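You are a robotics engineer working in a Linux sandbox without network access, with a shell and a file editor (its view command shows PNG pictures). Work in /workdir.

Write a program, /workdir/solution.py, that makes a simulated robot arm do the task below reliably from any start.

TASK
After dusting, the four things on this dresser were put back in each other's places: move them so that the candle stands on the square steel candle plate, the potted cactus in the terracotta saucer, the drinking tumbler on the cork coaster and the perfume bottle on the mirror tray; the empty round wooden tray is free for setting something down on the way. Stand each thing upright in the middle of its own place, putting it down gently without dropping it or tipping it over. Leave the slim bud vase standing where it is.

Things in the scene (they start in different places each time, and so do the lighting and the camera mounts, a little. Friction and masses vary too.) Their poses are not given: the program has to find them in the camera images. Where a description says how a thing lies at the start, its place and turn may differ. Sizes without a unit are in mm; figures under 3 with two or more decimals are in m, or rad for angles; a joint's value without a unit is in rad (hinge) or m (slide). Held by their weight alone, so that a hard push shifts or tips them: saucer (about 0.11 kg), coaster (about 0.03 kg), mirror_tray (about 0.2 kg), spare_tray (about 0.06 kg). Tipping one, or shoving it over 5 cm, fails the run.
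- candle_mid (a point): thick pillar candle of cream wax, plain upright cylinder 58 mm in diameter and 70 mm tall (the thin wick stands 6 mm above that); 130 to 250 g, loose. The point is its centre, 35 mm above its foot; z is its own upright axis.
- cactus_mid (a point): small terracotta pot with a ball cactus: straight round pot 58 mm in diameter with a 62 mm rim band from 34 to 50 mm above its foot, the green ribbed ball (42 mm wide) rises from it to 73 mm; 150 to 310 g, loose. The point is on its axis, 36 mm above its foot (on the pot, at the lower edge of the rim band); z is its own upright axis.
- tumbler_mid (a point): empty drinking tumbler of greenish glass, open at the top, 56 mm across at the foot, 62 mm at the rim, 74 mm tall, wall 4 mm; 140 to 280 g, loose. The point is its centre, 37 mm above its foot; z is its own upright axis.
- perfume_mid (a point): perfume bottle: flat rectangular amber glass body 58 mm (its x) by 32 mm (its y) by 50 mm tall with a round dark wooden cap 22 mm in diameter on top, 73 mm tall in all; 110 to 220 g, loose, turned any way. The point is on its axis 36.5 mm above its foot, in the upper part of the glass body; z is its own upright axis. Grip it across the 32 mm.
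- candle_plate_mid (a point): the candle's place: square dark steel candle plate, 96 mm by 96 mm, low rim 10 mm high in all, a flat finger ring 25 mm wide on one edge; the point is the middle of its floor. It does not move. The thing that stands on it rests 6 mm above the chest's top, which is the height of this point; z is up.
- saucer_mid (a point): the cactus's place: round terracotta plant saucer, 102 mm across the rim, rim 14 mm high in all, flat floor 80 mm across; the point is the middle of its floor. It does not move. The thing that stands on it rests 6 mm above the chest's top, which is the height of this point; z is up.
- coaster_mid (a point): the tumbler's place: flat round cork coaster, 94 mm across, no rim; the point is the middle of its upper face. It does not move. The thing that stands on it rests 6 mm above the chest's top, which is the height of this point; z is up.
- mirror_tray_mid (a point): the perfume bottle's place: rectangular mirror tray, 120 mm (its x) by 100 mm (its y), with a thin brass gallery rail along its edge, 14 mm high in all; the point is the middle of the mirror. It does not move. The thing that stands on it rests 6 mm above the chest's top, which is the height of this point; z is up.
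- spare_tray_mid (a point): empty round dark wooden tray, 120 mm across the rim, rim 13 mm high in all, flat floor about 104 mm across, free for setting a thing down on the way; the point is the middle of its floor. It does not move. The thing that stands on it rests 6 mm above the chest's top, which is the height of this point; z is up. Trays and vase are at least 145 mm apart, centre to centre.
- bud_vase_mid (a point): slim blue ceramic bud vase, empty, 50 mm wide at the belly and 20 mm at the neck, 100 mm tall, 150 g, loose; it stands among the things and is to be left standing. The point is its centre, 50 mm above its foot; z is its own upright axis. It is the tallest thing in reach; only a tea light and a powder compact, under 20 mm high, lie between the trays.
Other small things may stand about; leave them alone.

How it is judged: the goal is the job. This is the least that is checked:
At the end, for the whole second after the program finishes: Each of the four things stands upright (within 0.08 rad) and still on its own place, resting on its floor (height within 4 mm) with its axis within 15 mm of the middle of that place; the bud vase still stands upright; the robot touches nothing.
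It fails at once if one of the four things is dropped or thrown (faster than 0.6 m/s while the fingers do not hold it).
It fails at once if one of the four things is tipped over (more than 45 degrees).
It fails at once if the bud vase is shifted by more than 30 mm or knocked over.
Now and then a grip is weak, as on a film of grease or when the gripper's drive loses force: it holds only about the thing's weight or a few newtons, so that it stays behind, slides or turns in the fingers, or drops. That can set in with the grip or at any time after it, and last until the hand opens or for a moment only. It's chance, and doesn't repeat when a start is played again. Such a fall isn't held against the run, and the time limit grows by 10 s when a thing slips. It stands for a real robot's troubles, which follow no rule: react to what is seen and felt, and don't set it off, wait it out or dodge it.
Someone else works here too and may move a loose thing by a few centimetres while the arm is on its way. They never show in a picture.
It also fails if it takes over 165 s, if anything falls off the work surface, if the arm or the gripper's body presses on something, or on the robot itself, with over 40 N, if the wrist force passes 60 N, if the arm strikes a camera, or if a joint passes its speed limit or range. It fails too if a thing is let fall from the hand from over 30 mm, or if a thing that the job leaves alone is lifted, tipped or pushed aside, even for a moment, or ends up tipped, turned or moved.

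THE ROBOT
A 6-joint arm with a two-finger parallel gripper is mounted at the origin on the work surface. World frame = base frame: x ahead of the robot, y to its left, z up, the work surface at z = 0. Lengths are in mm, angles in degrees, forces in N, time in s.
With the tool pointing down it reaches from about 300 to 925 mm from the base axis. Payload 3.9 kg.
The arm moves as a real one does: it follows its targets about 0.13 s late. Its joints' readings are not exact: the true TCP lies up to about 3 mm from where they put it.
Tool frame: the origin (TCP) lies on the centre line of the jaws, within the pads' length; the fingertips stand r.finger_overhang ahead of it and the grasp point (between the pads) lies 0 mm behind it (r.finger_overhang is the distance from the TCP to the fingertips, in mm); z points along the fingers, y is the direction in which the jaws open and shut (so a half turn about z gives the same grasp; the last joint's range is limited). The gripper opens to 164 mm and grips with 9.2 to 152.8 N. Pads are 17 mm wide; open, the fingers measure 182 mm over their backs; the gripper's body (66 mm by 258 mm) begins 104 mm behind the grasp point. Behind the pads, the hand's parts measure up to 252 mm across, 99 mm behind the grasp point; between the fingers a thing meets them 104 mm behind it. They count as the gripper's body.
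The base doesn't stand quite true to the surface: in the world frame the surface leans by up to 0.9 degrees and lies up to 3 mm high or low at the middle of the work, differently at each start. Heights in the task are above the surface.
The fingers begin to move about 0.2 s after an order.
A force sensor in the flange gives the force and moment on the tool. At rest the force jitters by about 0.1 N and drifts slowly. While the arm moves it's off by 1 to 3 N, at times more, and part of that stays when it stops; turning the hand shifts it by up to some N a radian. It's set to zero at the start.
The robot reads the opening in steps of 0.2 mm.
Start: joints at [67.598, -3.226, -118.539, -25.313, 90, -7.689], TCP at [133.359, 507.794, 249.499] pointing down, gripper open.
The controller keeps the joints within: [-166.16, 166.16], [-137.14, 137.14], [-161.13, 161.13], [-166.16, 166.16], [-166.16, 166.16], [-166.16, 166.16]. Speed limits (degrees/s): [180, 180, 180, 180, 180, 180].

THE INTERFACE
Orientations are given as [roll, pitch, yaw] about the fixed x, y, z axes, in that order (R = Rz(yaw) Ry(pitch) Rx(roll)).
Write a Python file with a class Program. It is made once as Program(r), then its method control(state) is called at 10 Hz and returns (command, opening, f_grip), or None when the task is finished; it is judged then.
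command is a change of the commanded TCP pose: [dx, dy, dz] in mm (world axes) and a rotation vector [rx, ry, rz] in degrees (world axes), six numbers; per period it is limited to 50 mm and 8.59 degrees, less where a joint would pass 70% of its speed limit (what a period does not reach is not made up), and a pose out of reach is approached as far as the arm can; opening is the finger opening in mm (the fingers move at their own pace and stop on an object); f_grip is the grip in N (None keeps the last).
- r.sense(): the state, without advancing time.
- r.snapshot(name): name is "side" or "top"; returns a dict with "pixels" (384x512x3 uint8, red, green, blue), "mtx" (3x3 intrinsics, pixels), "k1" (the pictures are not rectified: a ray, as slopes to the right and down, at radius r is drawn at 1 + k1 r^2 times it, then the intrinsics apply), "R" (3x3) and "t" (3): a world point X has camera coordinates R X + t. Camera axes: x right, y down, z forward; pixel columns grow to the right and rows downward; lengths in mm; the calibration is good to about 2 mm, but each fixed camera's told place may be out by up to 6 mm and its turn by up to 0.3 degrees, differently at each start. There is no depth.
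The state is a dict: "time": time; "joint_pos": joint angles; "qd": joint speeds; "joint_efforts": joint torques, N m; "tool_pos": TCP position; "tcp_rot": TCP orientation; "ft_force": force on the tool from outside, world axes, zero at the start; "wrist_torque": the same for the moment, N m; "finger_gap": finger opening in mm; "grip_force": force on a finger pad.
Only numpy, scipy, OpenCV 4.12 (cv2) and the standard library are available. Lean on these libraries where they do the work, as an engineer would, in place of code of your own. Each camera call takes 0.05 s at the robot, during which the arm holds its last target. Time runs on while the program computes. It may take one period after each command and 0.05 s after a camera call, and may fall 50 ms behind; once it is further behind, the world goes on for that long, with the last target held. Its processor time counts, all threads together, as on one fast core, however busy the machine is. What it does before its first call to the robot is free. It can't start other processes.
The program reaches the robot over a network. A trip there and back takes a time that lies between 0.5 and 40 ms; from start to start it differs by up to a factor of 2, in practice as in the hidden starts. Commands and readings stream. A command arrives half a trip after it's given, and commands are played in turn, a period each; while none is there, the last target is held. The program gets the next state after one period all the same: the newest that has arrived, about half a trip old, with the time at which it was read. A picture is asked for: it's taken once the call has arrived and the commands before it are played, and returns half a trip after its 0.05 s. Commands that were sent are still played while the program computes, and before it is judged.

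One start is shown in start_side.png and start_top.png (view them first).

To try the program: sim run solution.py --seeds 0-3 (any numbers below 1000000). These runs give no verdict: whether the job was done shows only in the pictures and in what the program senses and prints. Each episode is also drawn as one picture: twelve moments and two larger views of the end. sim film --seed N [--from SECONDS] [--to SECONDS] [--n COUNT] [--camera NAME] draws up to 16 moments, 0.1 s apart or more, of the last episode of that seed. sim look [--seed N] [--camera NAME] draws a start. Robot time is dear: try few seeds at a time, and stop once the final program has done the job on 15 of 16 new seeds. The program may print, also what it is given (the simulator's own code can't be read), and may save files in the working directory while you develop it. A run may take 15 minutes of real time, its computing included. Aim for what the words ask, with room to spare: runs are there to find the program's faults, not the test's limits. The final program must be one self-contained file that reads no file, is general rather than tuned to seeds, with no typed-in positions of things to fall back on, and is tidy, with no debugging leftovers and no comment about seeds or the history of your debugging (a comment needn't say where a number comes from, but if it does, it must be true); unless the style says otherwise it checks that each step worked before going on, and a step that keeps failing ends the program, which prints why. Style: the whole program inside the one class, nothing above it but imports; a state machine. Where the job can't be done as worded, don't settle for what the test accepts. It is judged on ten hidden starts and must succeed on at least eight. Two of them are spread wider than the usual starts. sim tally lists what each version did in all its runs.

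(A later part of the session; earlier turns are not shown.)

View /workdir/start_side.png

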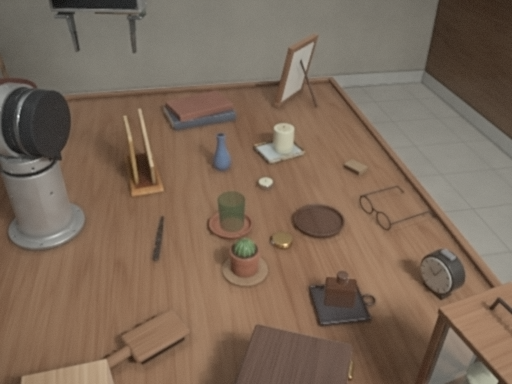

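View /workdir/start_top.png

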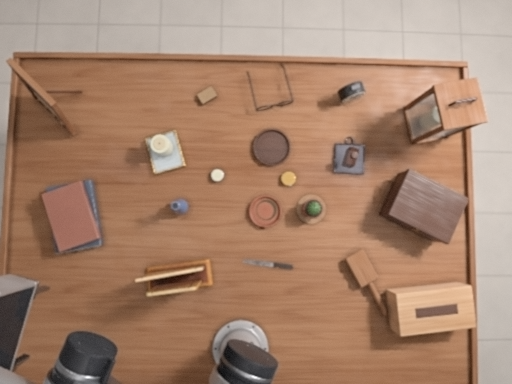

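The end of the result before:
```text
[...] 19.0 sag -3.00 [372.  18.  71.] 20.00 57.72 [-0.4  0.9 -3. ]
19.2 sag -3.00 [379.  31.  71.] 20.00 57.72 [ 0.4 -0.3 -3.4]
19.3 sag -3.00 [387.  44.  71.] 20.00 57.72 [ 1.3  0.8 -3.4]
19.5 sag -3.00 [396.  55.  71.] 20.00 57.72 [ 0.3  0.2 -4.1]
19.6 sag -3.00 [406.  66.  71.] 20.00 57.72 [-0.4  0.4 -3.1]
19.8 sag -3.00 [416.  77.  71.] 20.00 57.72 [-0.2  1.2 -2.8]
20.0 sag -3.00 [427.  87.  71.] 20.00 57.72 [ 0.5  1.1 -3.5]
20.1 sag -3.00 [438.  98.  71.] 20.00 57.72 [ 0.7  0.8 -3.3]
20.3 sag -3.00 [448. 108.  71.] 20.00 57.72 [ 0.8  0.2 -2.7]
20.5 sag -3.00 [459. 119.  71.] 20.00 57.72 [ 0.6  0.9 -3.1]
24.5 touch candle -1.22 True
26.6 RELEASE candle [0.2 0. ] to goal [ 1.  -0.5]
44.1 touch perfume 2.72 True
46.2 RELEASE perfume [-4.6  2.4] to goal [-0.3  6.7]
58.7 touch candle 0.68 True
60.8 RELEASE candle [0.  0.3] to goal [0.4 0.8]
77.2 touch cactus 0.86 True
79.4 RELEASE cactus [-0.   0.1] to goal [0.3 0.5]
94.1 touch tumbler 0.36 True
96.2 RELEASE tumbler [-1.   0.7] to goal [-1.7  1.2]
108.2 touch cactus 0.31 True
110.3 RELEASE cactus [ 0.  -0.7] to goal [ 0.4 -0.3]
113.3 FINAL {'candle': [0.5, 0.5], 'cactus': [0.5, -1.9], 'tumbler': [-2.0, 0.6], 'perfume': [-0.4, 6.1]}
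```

```bash
cd /workdir && sim run solution.py --seeds 108-111 2>&1 | tail -40
```

```text
seed 108: ran (107.6 s, 5.72 s of it while the program computed)
  peaks (forces smoothed over 0.04 s; joint_speed as a share of its limit): {'wrist_N': 13.53, 'joint_speed': 0.3}
  printed:
    Done: all four things stand on their own places.
seed 109: ran (105.39 s, 5.98 s of it while the program computed)
  peaks (forces smoothed over 0.04 s; joint_speed as a share of its limit): {'wrist_N': 12.49, 'joint_speed': 0.56}
  printed:
    Done: all four things stand on their own places.
seed 110: ran (116.04 s, 7.02 s of it while the program computed)
  peaks (forces smoothed over 0.04 s; joint_speed as a share of its limit): {'wrist_N': 24.93, 'joint_speed': 0.46}
  printed:
    30 s: the perfume slipped in the fingers; trying again.
    Done: all four things stand on their own places.
seed 111: ran (87.63 s, 5.54 s of it while the program computed)
  peaks (forces smoothed over 0.04 s; joint_speed as a share of its limit): {'wrist_N': 23.63, 'joint_speed': 0.5}
  printed:
    Done: all four things stand on their own places.
seed 108 drawn, picture: /workdir/pics/film_95_108.png
seed 109 drawn, picture: /workdir/pics/film_95_109.png
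seed 110 drawn, picture: /workdir/pics/film_95_110.png
seed 111 drawn, picture: /workdir/pics/film_95_111.png
4 run
```

View /workdir/pics/film_95_108.png

View /workdir/pics/film_95_109.png

View /workdir/pics/film_95_110.png

View /workdir/pics/film_95_111.png

```bash
cd /workdir && sim film --seed 110 --from 25 --to 30 --n 16 --camera side
```

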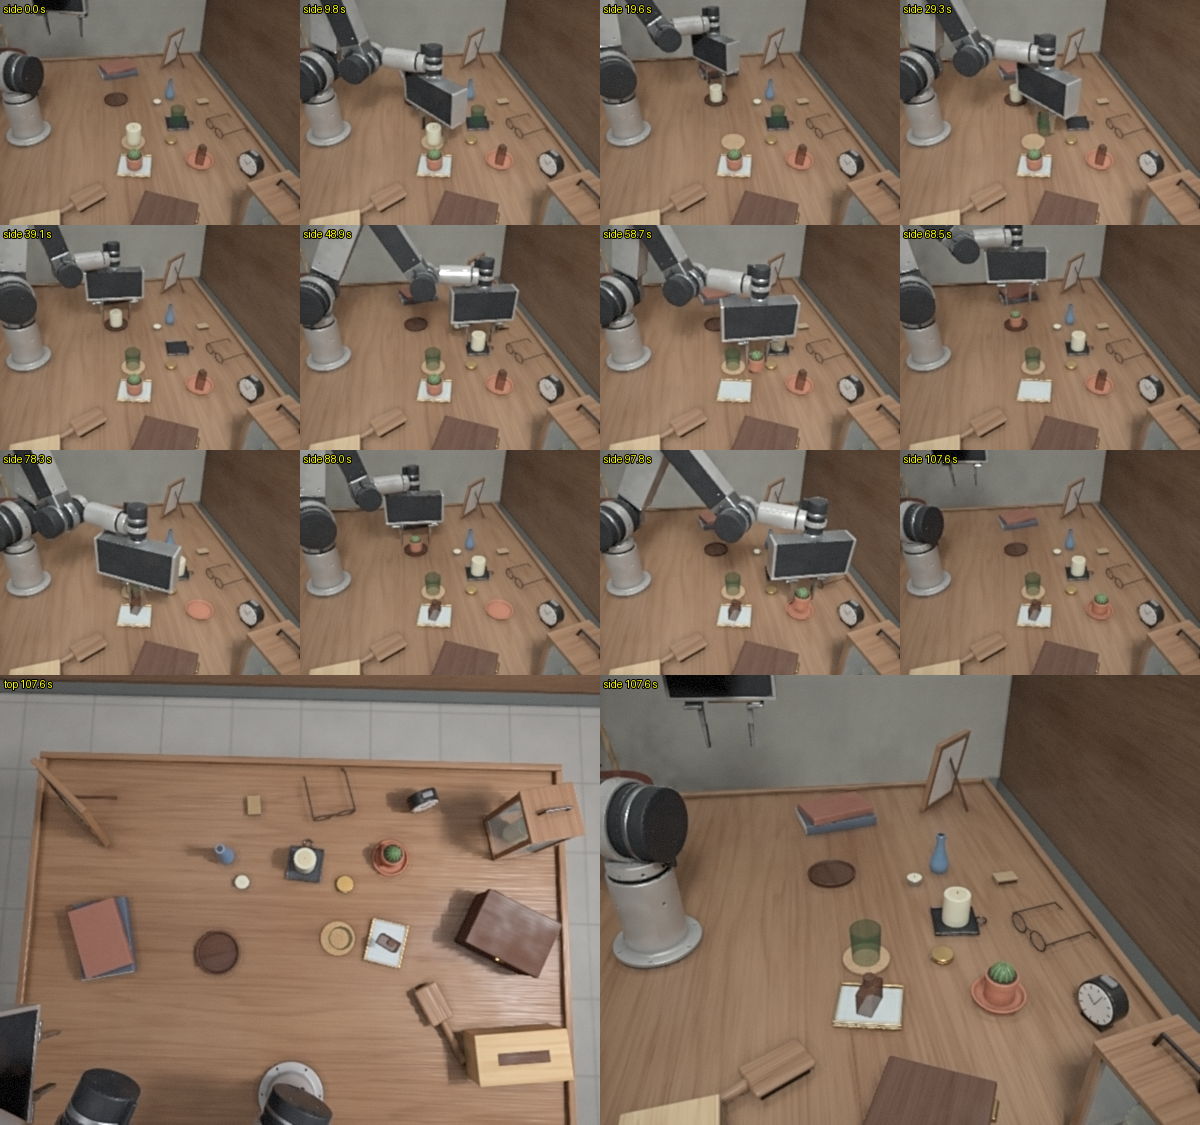

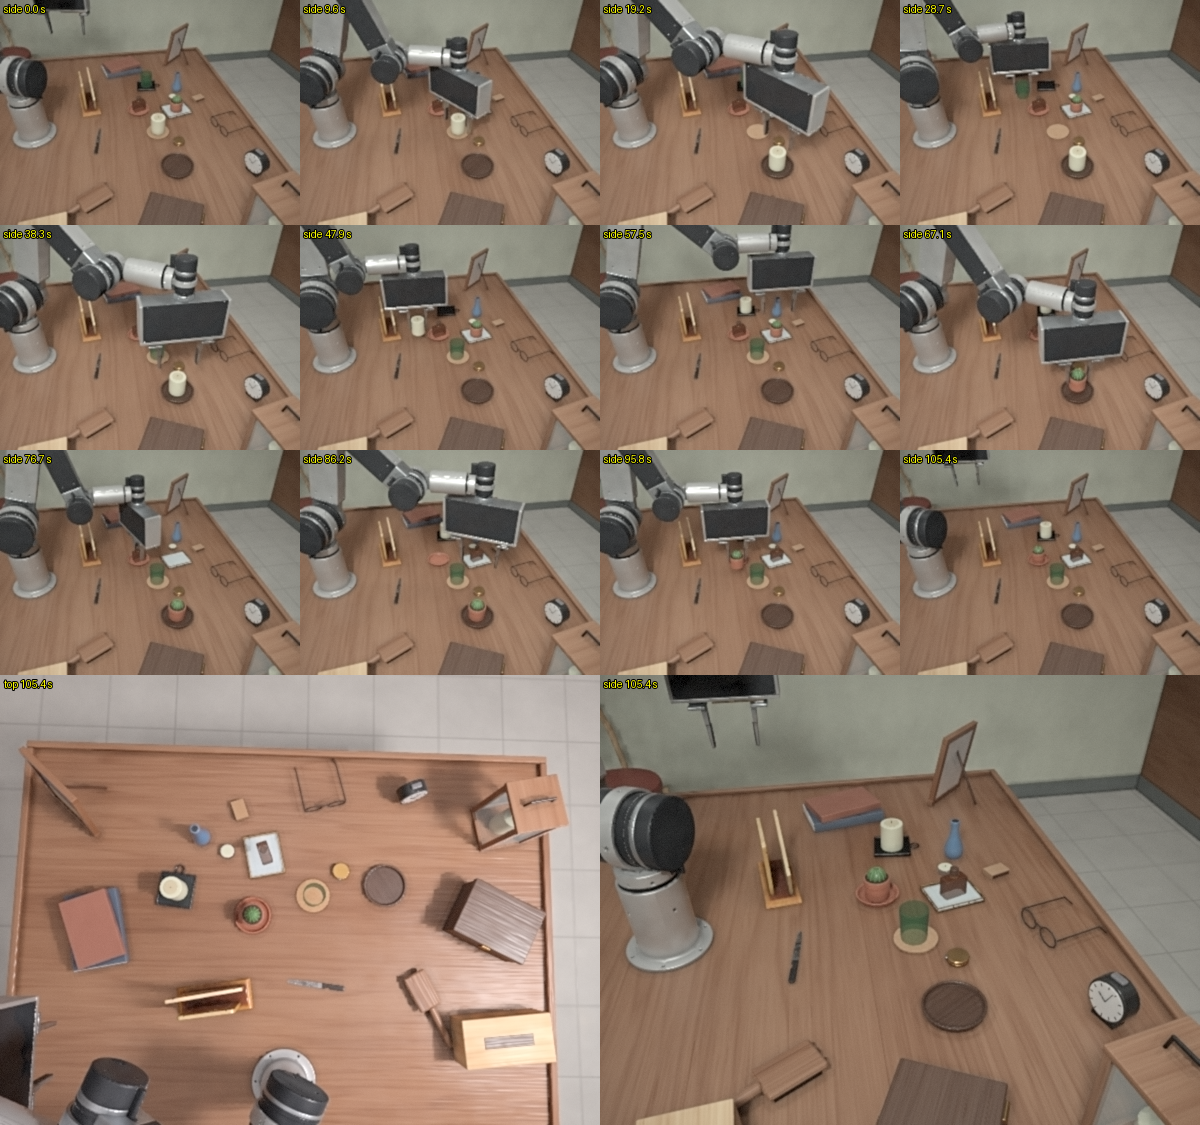

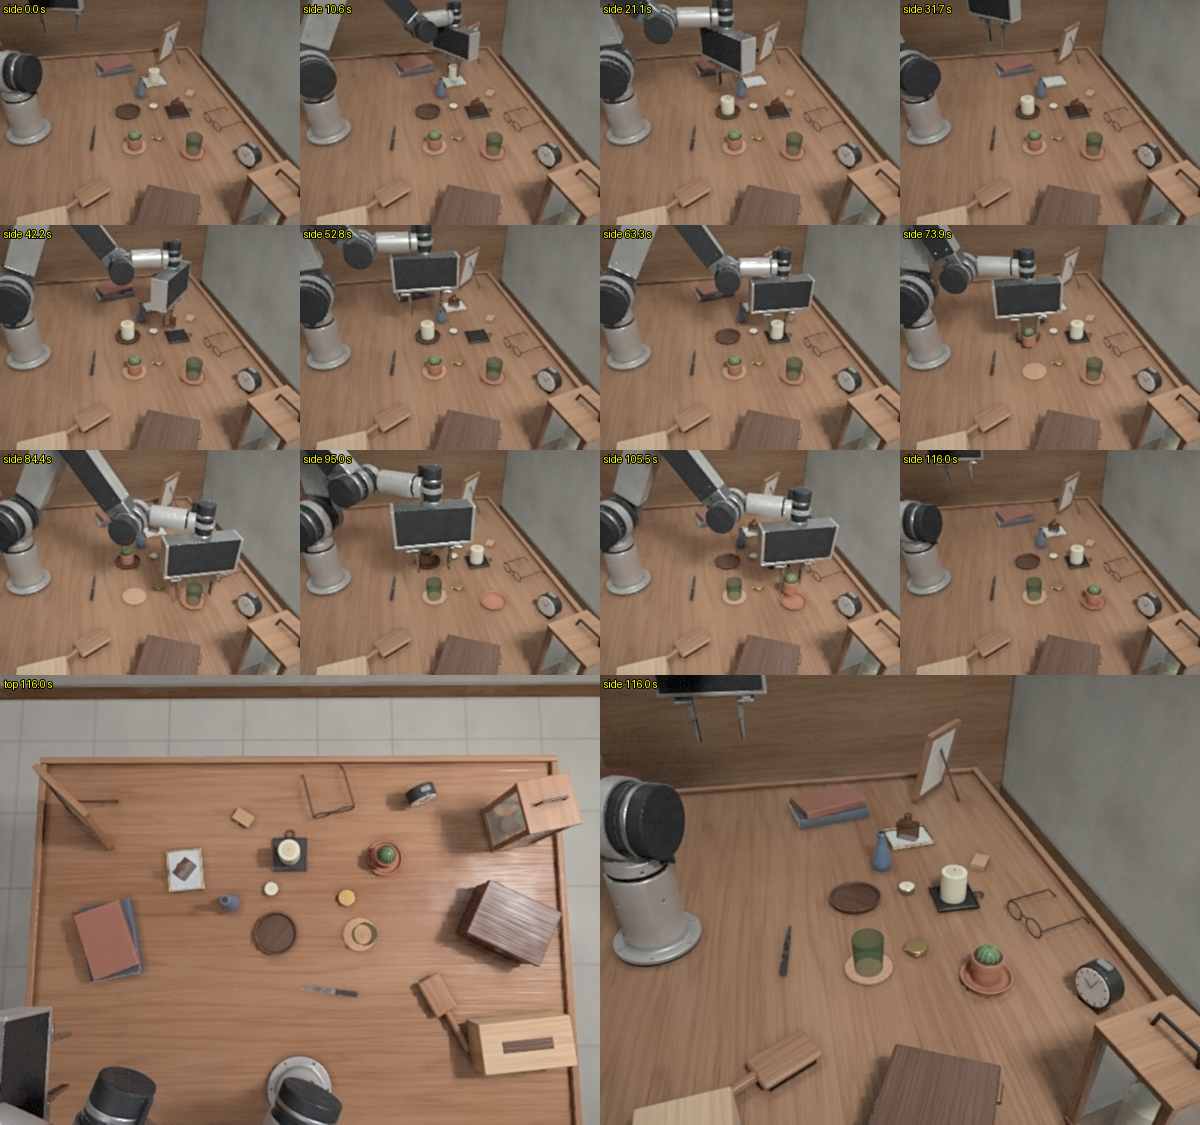

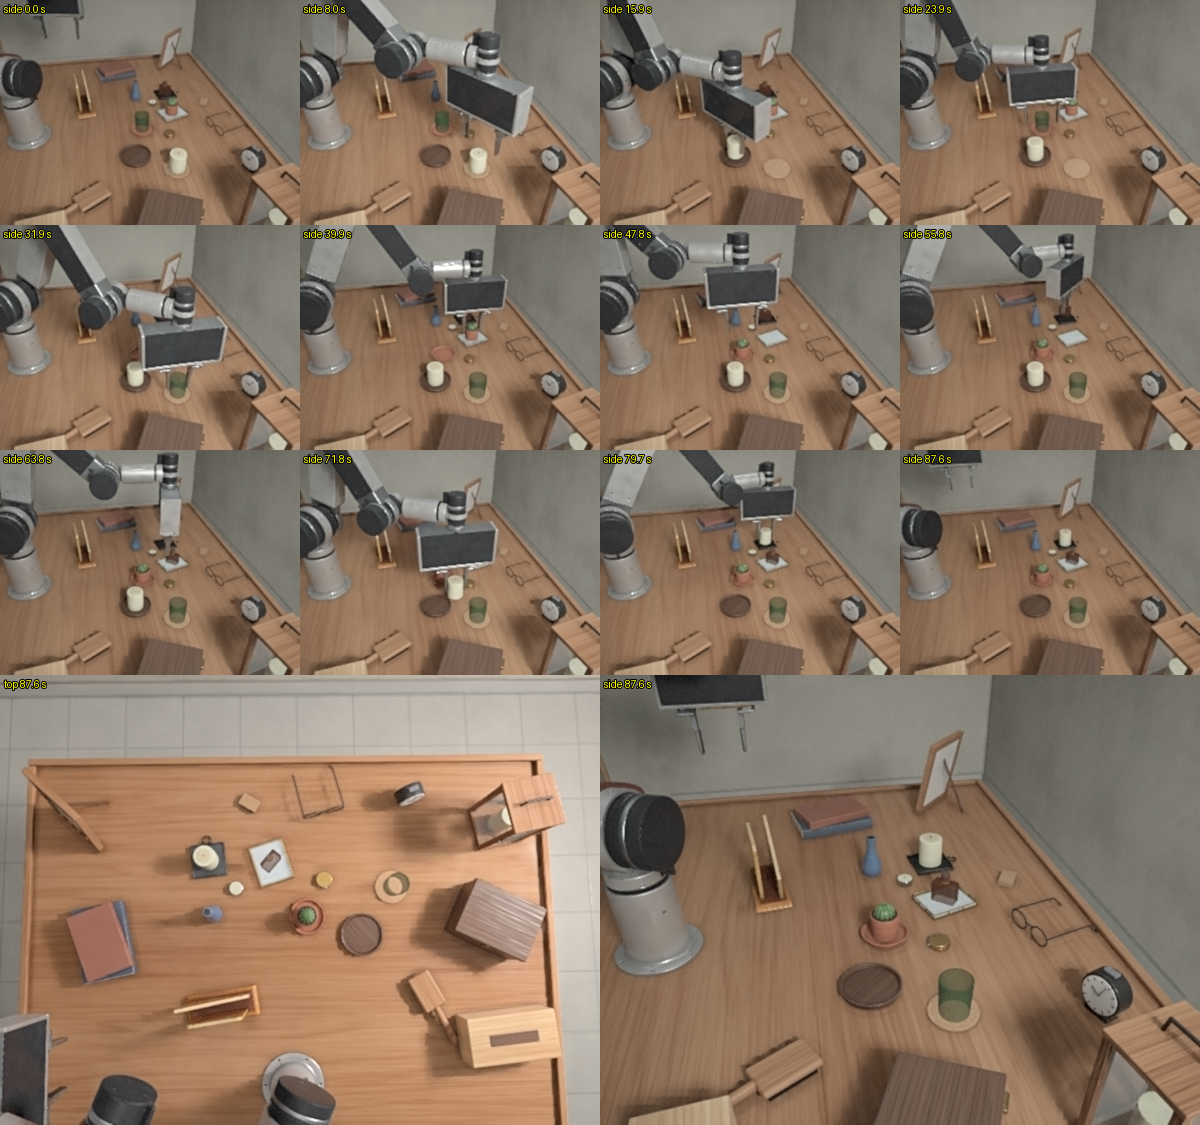

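```text
picture: /workdir/pics/part_4_110.png
```

View /workdir/pics/part_4_110.png

```bash
cd /workdir && sim run solution.py --seeds 112-115 2>&1 | tail -40
```

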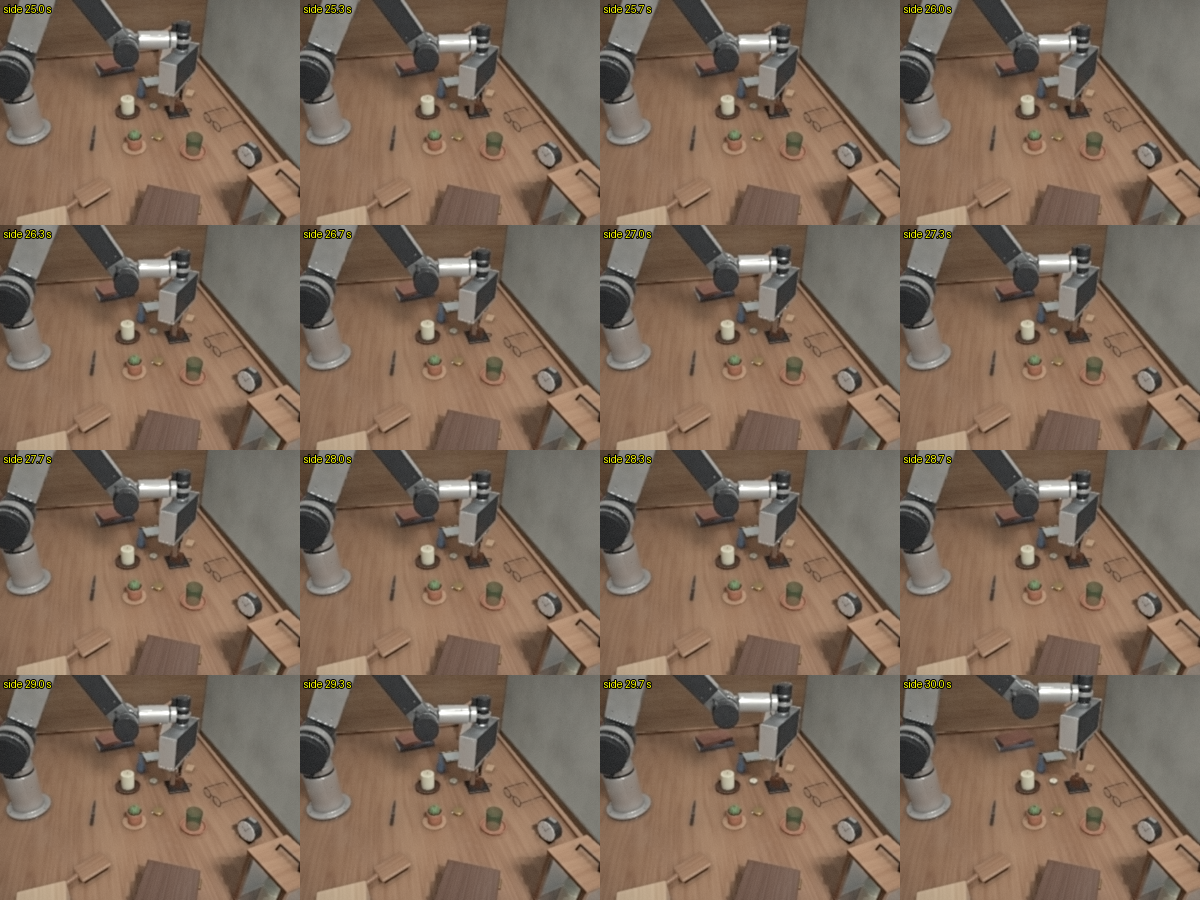

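```text
seed 112: ran (126.77 s, 6.6 s of it while the program computed)
  peaks (forces smoothed over 0.04 s; joint_speed as a share of its limit): {'wrist_N': 11.51, 'joint_speed': 0.3}
  printed:
    66 s: the cactus slipped in the fingers; trying again.
    Done: all four things stand on their own places.
seed 113: ran (90.28 s, 8.3 s of it while the program computed)
  peaks (forces smoothed over 0.04 s; joint_speed as a share of its limit): {'wrist_N': 18.83, 'joint_speed': 0.37}
  printed:
    Done: all four things stand on their own places.
seed 114: ran (82.26 s, 6.23 s of it while the program computed)
  peaks (forces smoothed over 0.04 s; joint_speed as a share of its limit): {'wrist_N': 11.25, 'joint_speed': 0.3}
  printed:
    Done: all four things stand on their own places.
seed 115: ran (107.64 s, 7.45 s of it while the program computed)
  peaks (forces smoothed over 0.04 s; joint_speed as a share of its limit): {'wrist_N': 12.91, 'joint_speed': 0.47}
  printed:
    Done: all four things stand on their own places.
seed 112 drawn, picture: /workdir/pics/film_99_112.png
seed 113 drawn, picture: /workdir/pics/film_99_113.png
seed 114 drawn, picture: /workdir/pics/film_99_114.png
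seed 115 drawn, picture: /workdir/pics/film_99_115.png
4 run
```

View /workdir/pics/film_99_112.png

View /workdir/pics/film_99_113.png

View /workdir/pics/film_99_114.png

View /workdir/pics/film_99_115.png

```bash
cd /workdir && sim film --seed 112 --from 60 --to 66 --n 16 --camera side; sim tally
```

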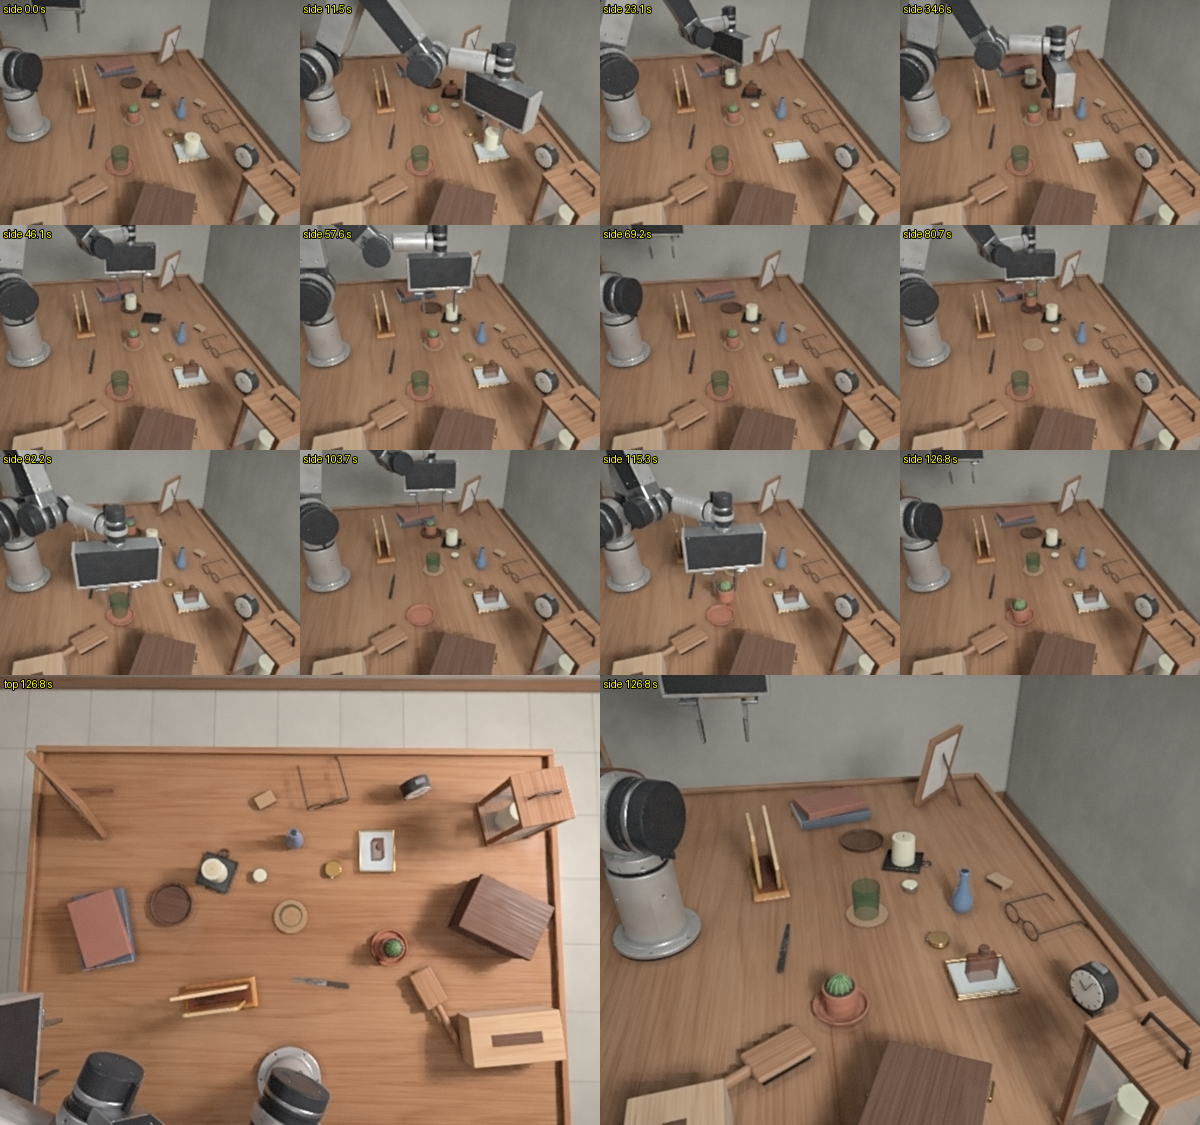

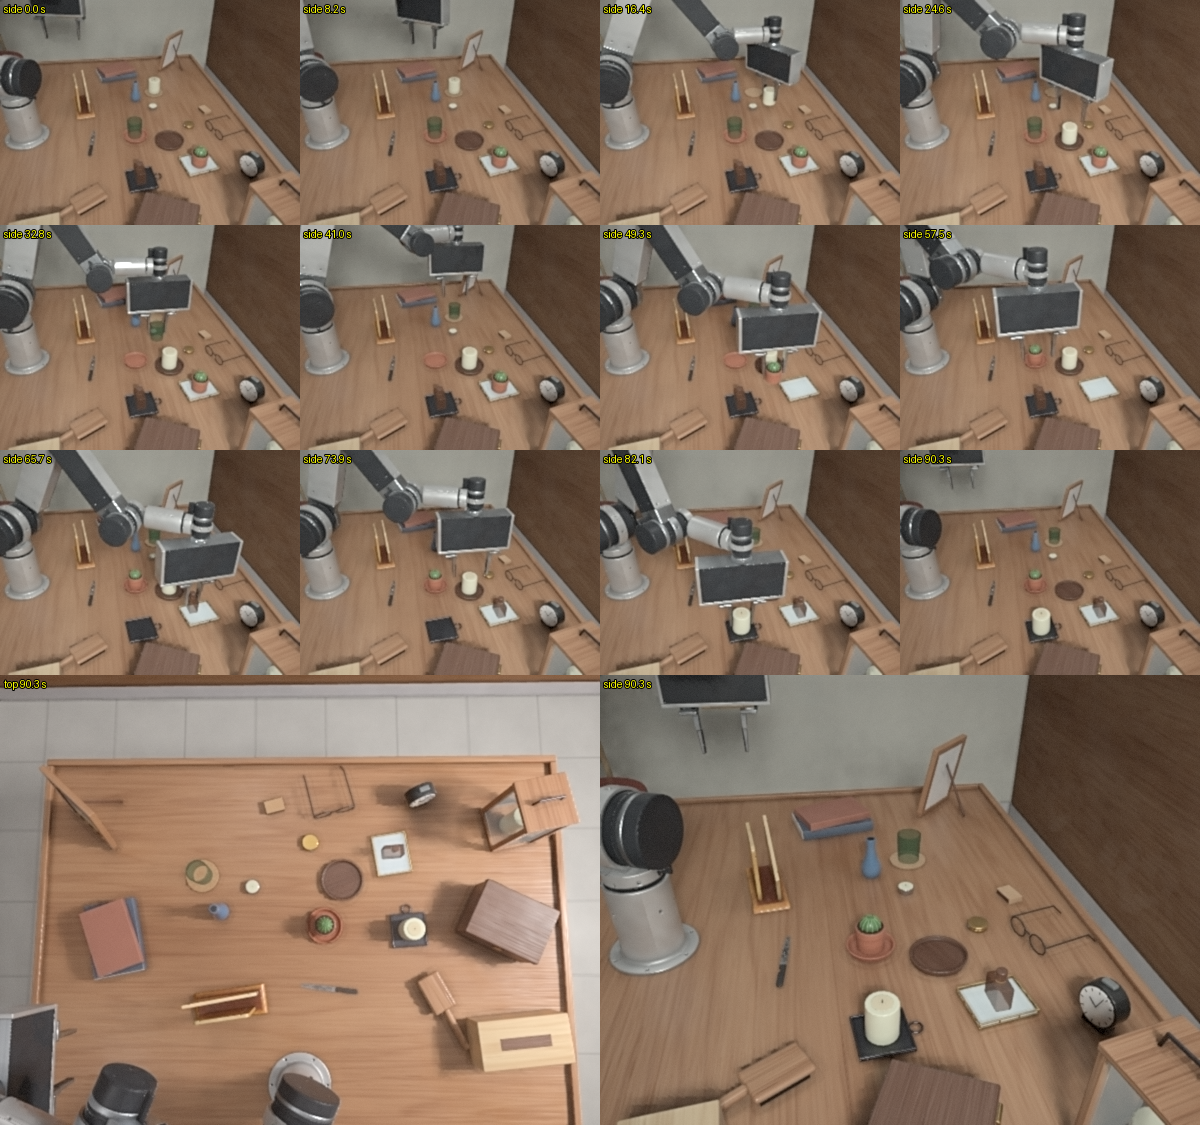

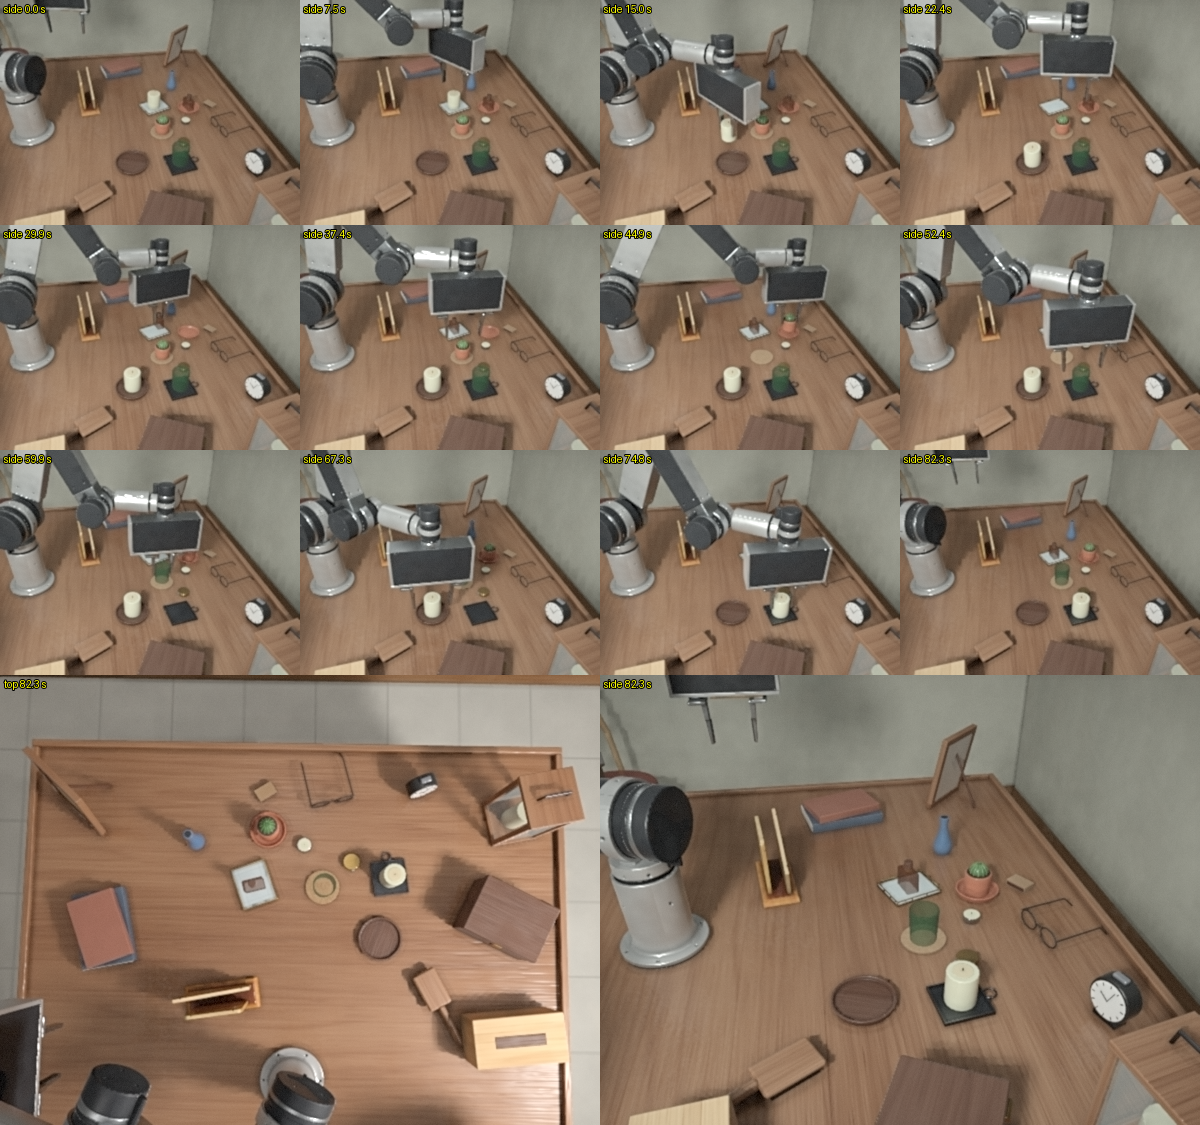

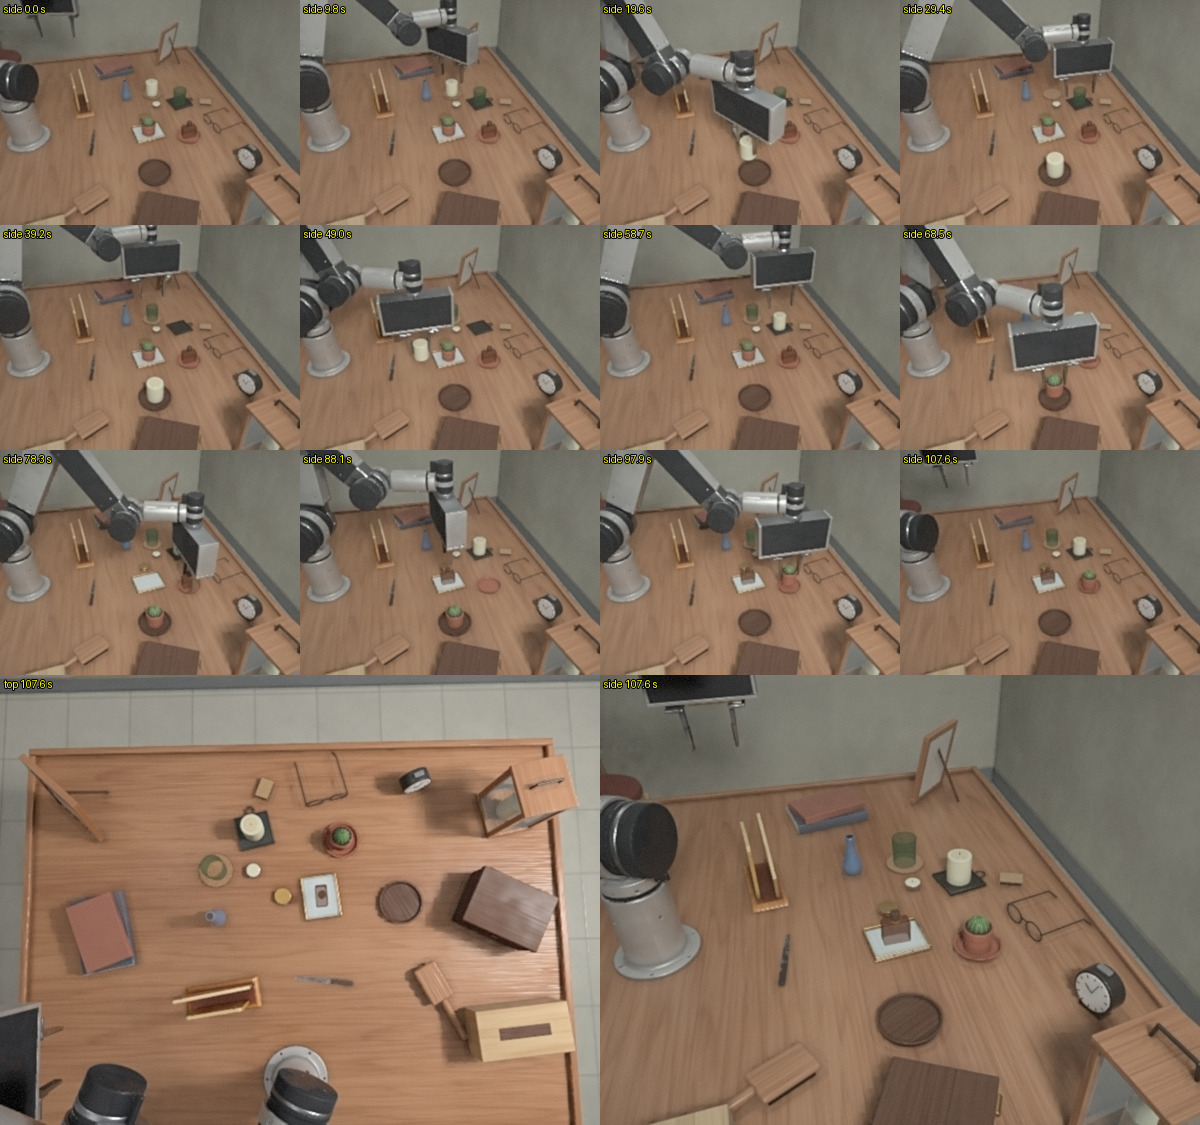

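```text
picture: /workdir/pics/part_5_112.png
version 1, cap.py: 4 runs, on seeds 0-3; peak wrist force 0 N, highest fall 0 mm, largest shift of a thing to be left alone 0 mm
version 2, cap.py: 56 runs, on seeds 0-55; peak wrist force 0 N, highest fall 0 mm, largest shift of a thing to be left alone 0 mm
version 3, mv.py: 1 runs, on seeds 0; peak wrist force 2 N, highest fall 0 mm, largest shift of a thing to be left alone 0 mm
version 4, dev.py: 1 runs, on seeds 0; peak wrist force 16 N, highest fall 3 mm, largest shift of a thing to be left alone 9 mm
version 5, dev.py: 4 runs, on seeds 1-4; peak wrist force 20 N, highest fall 0 mm, largest shift of a thing to be left alone 1 mm
version 6, dev.py: 4 runs, on seeds 5-8; peak wrist force 12 N, highest fall 0 mm, largest shift of a thing to be left alone 0 mm
version 7, dev.py: 4 runs, on seeds 5-8; peak wrist force 22 N, highest fall 2 mm, largest shift of a thing to be left alone 0 mm
version 8, dev.py: 4 runs, on seeds 9-12; peak wrist force 19 N, highest fall 21 mm, largest shift of a thing to be left alone 0 mm
version 9, dev.py: 4 runs, on seeds 12-15; peak wrist force 17 N, highest fall 0 mm, largest shift of a thing to be left alone 0 mm
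version 10, solution.py as it stands: 16 runs, on seeds 100-115; peak wrist force 25 N, highest fall 0 mm, largest shift of a thing to be left alone 1 mm
version 11, dev.py: 1 runs, on seeds 105; peak wrist force 14 N, highest fall 0 mm, largest shift of a thing to be left alone 0 mm
```

View /workdir/pics/part_5_112.png

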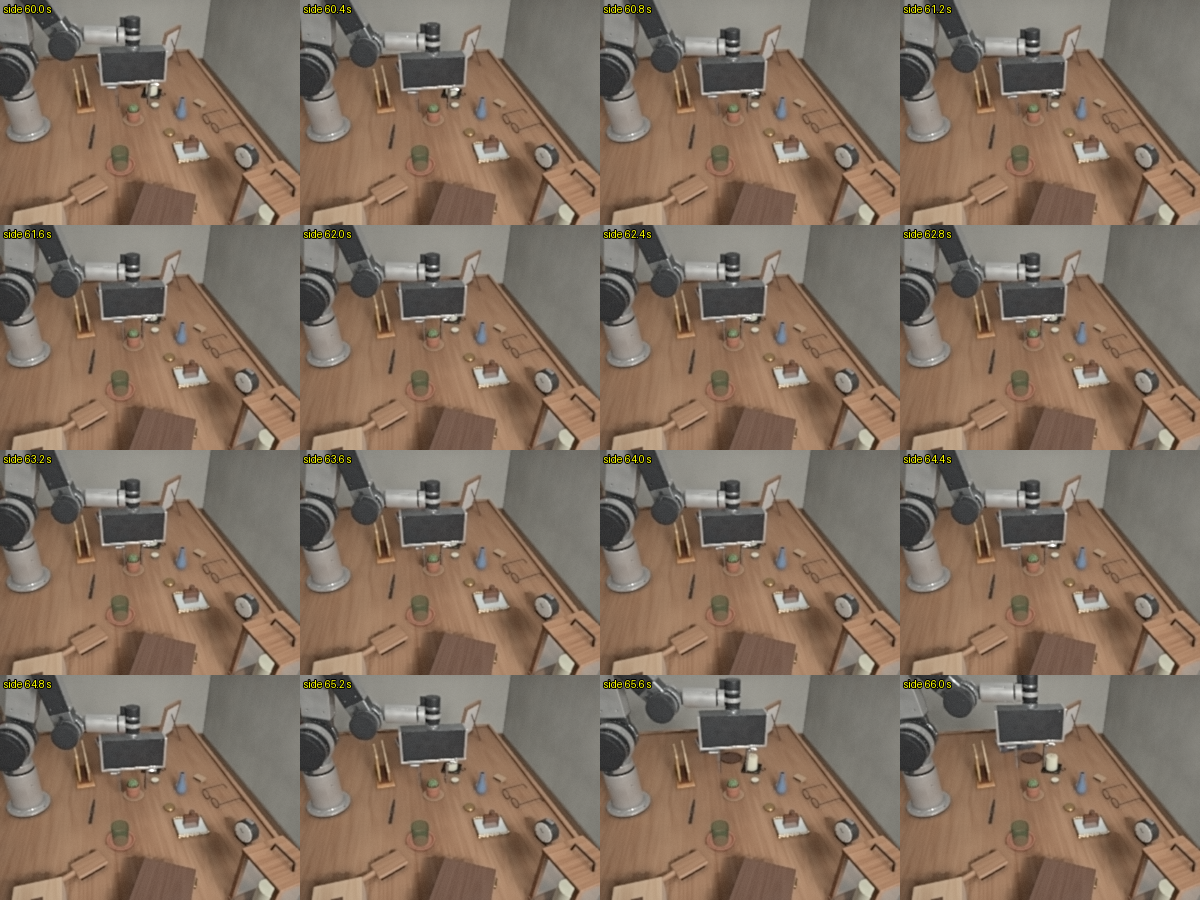

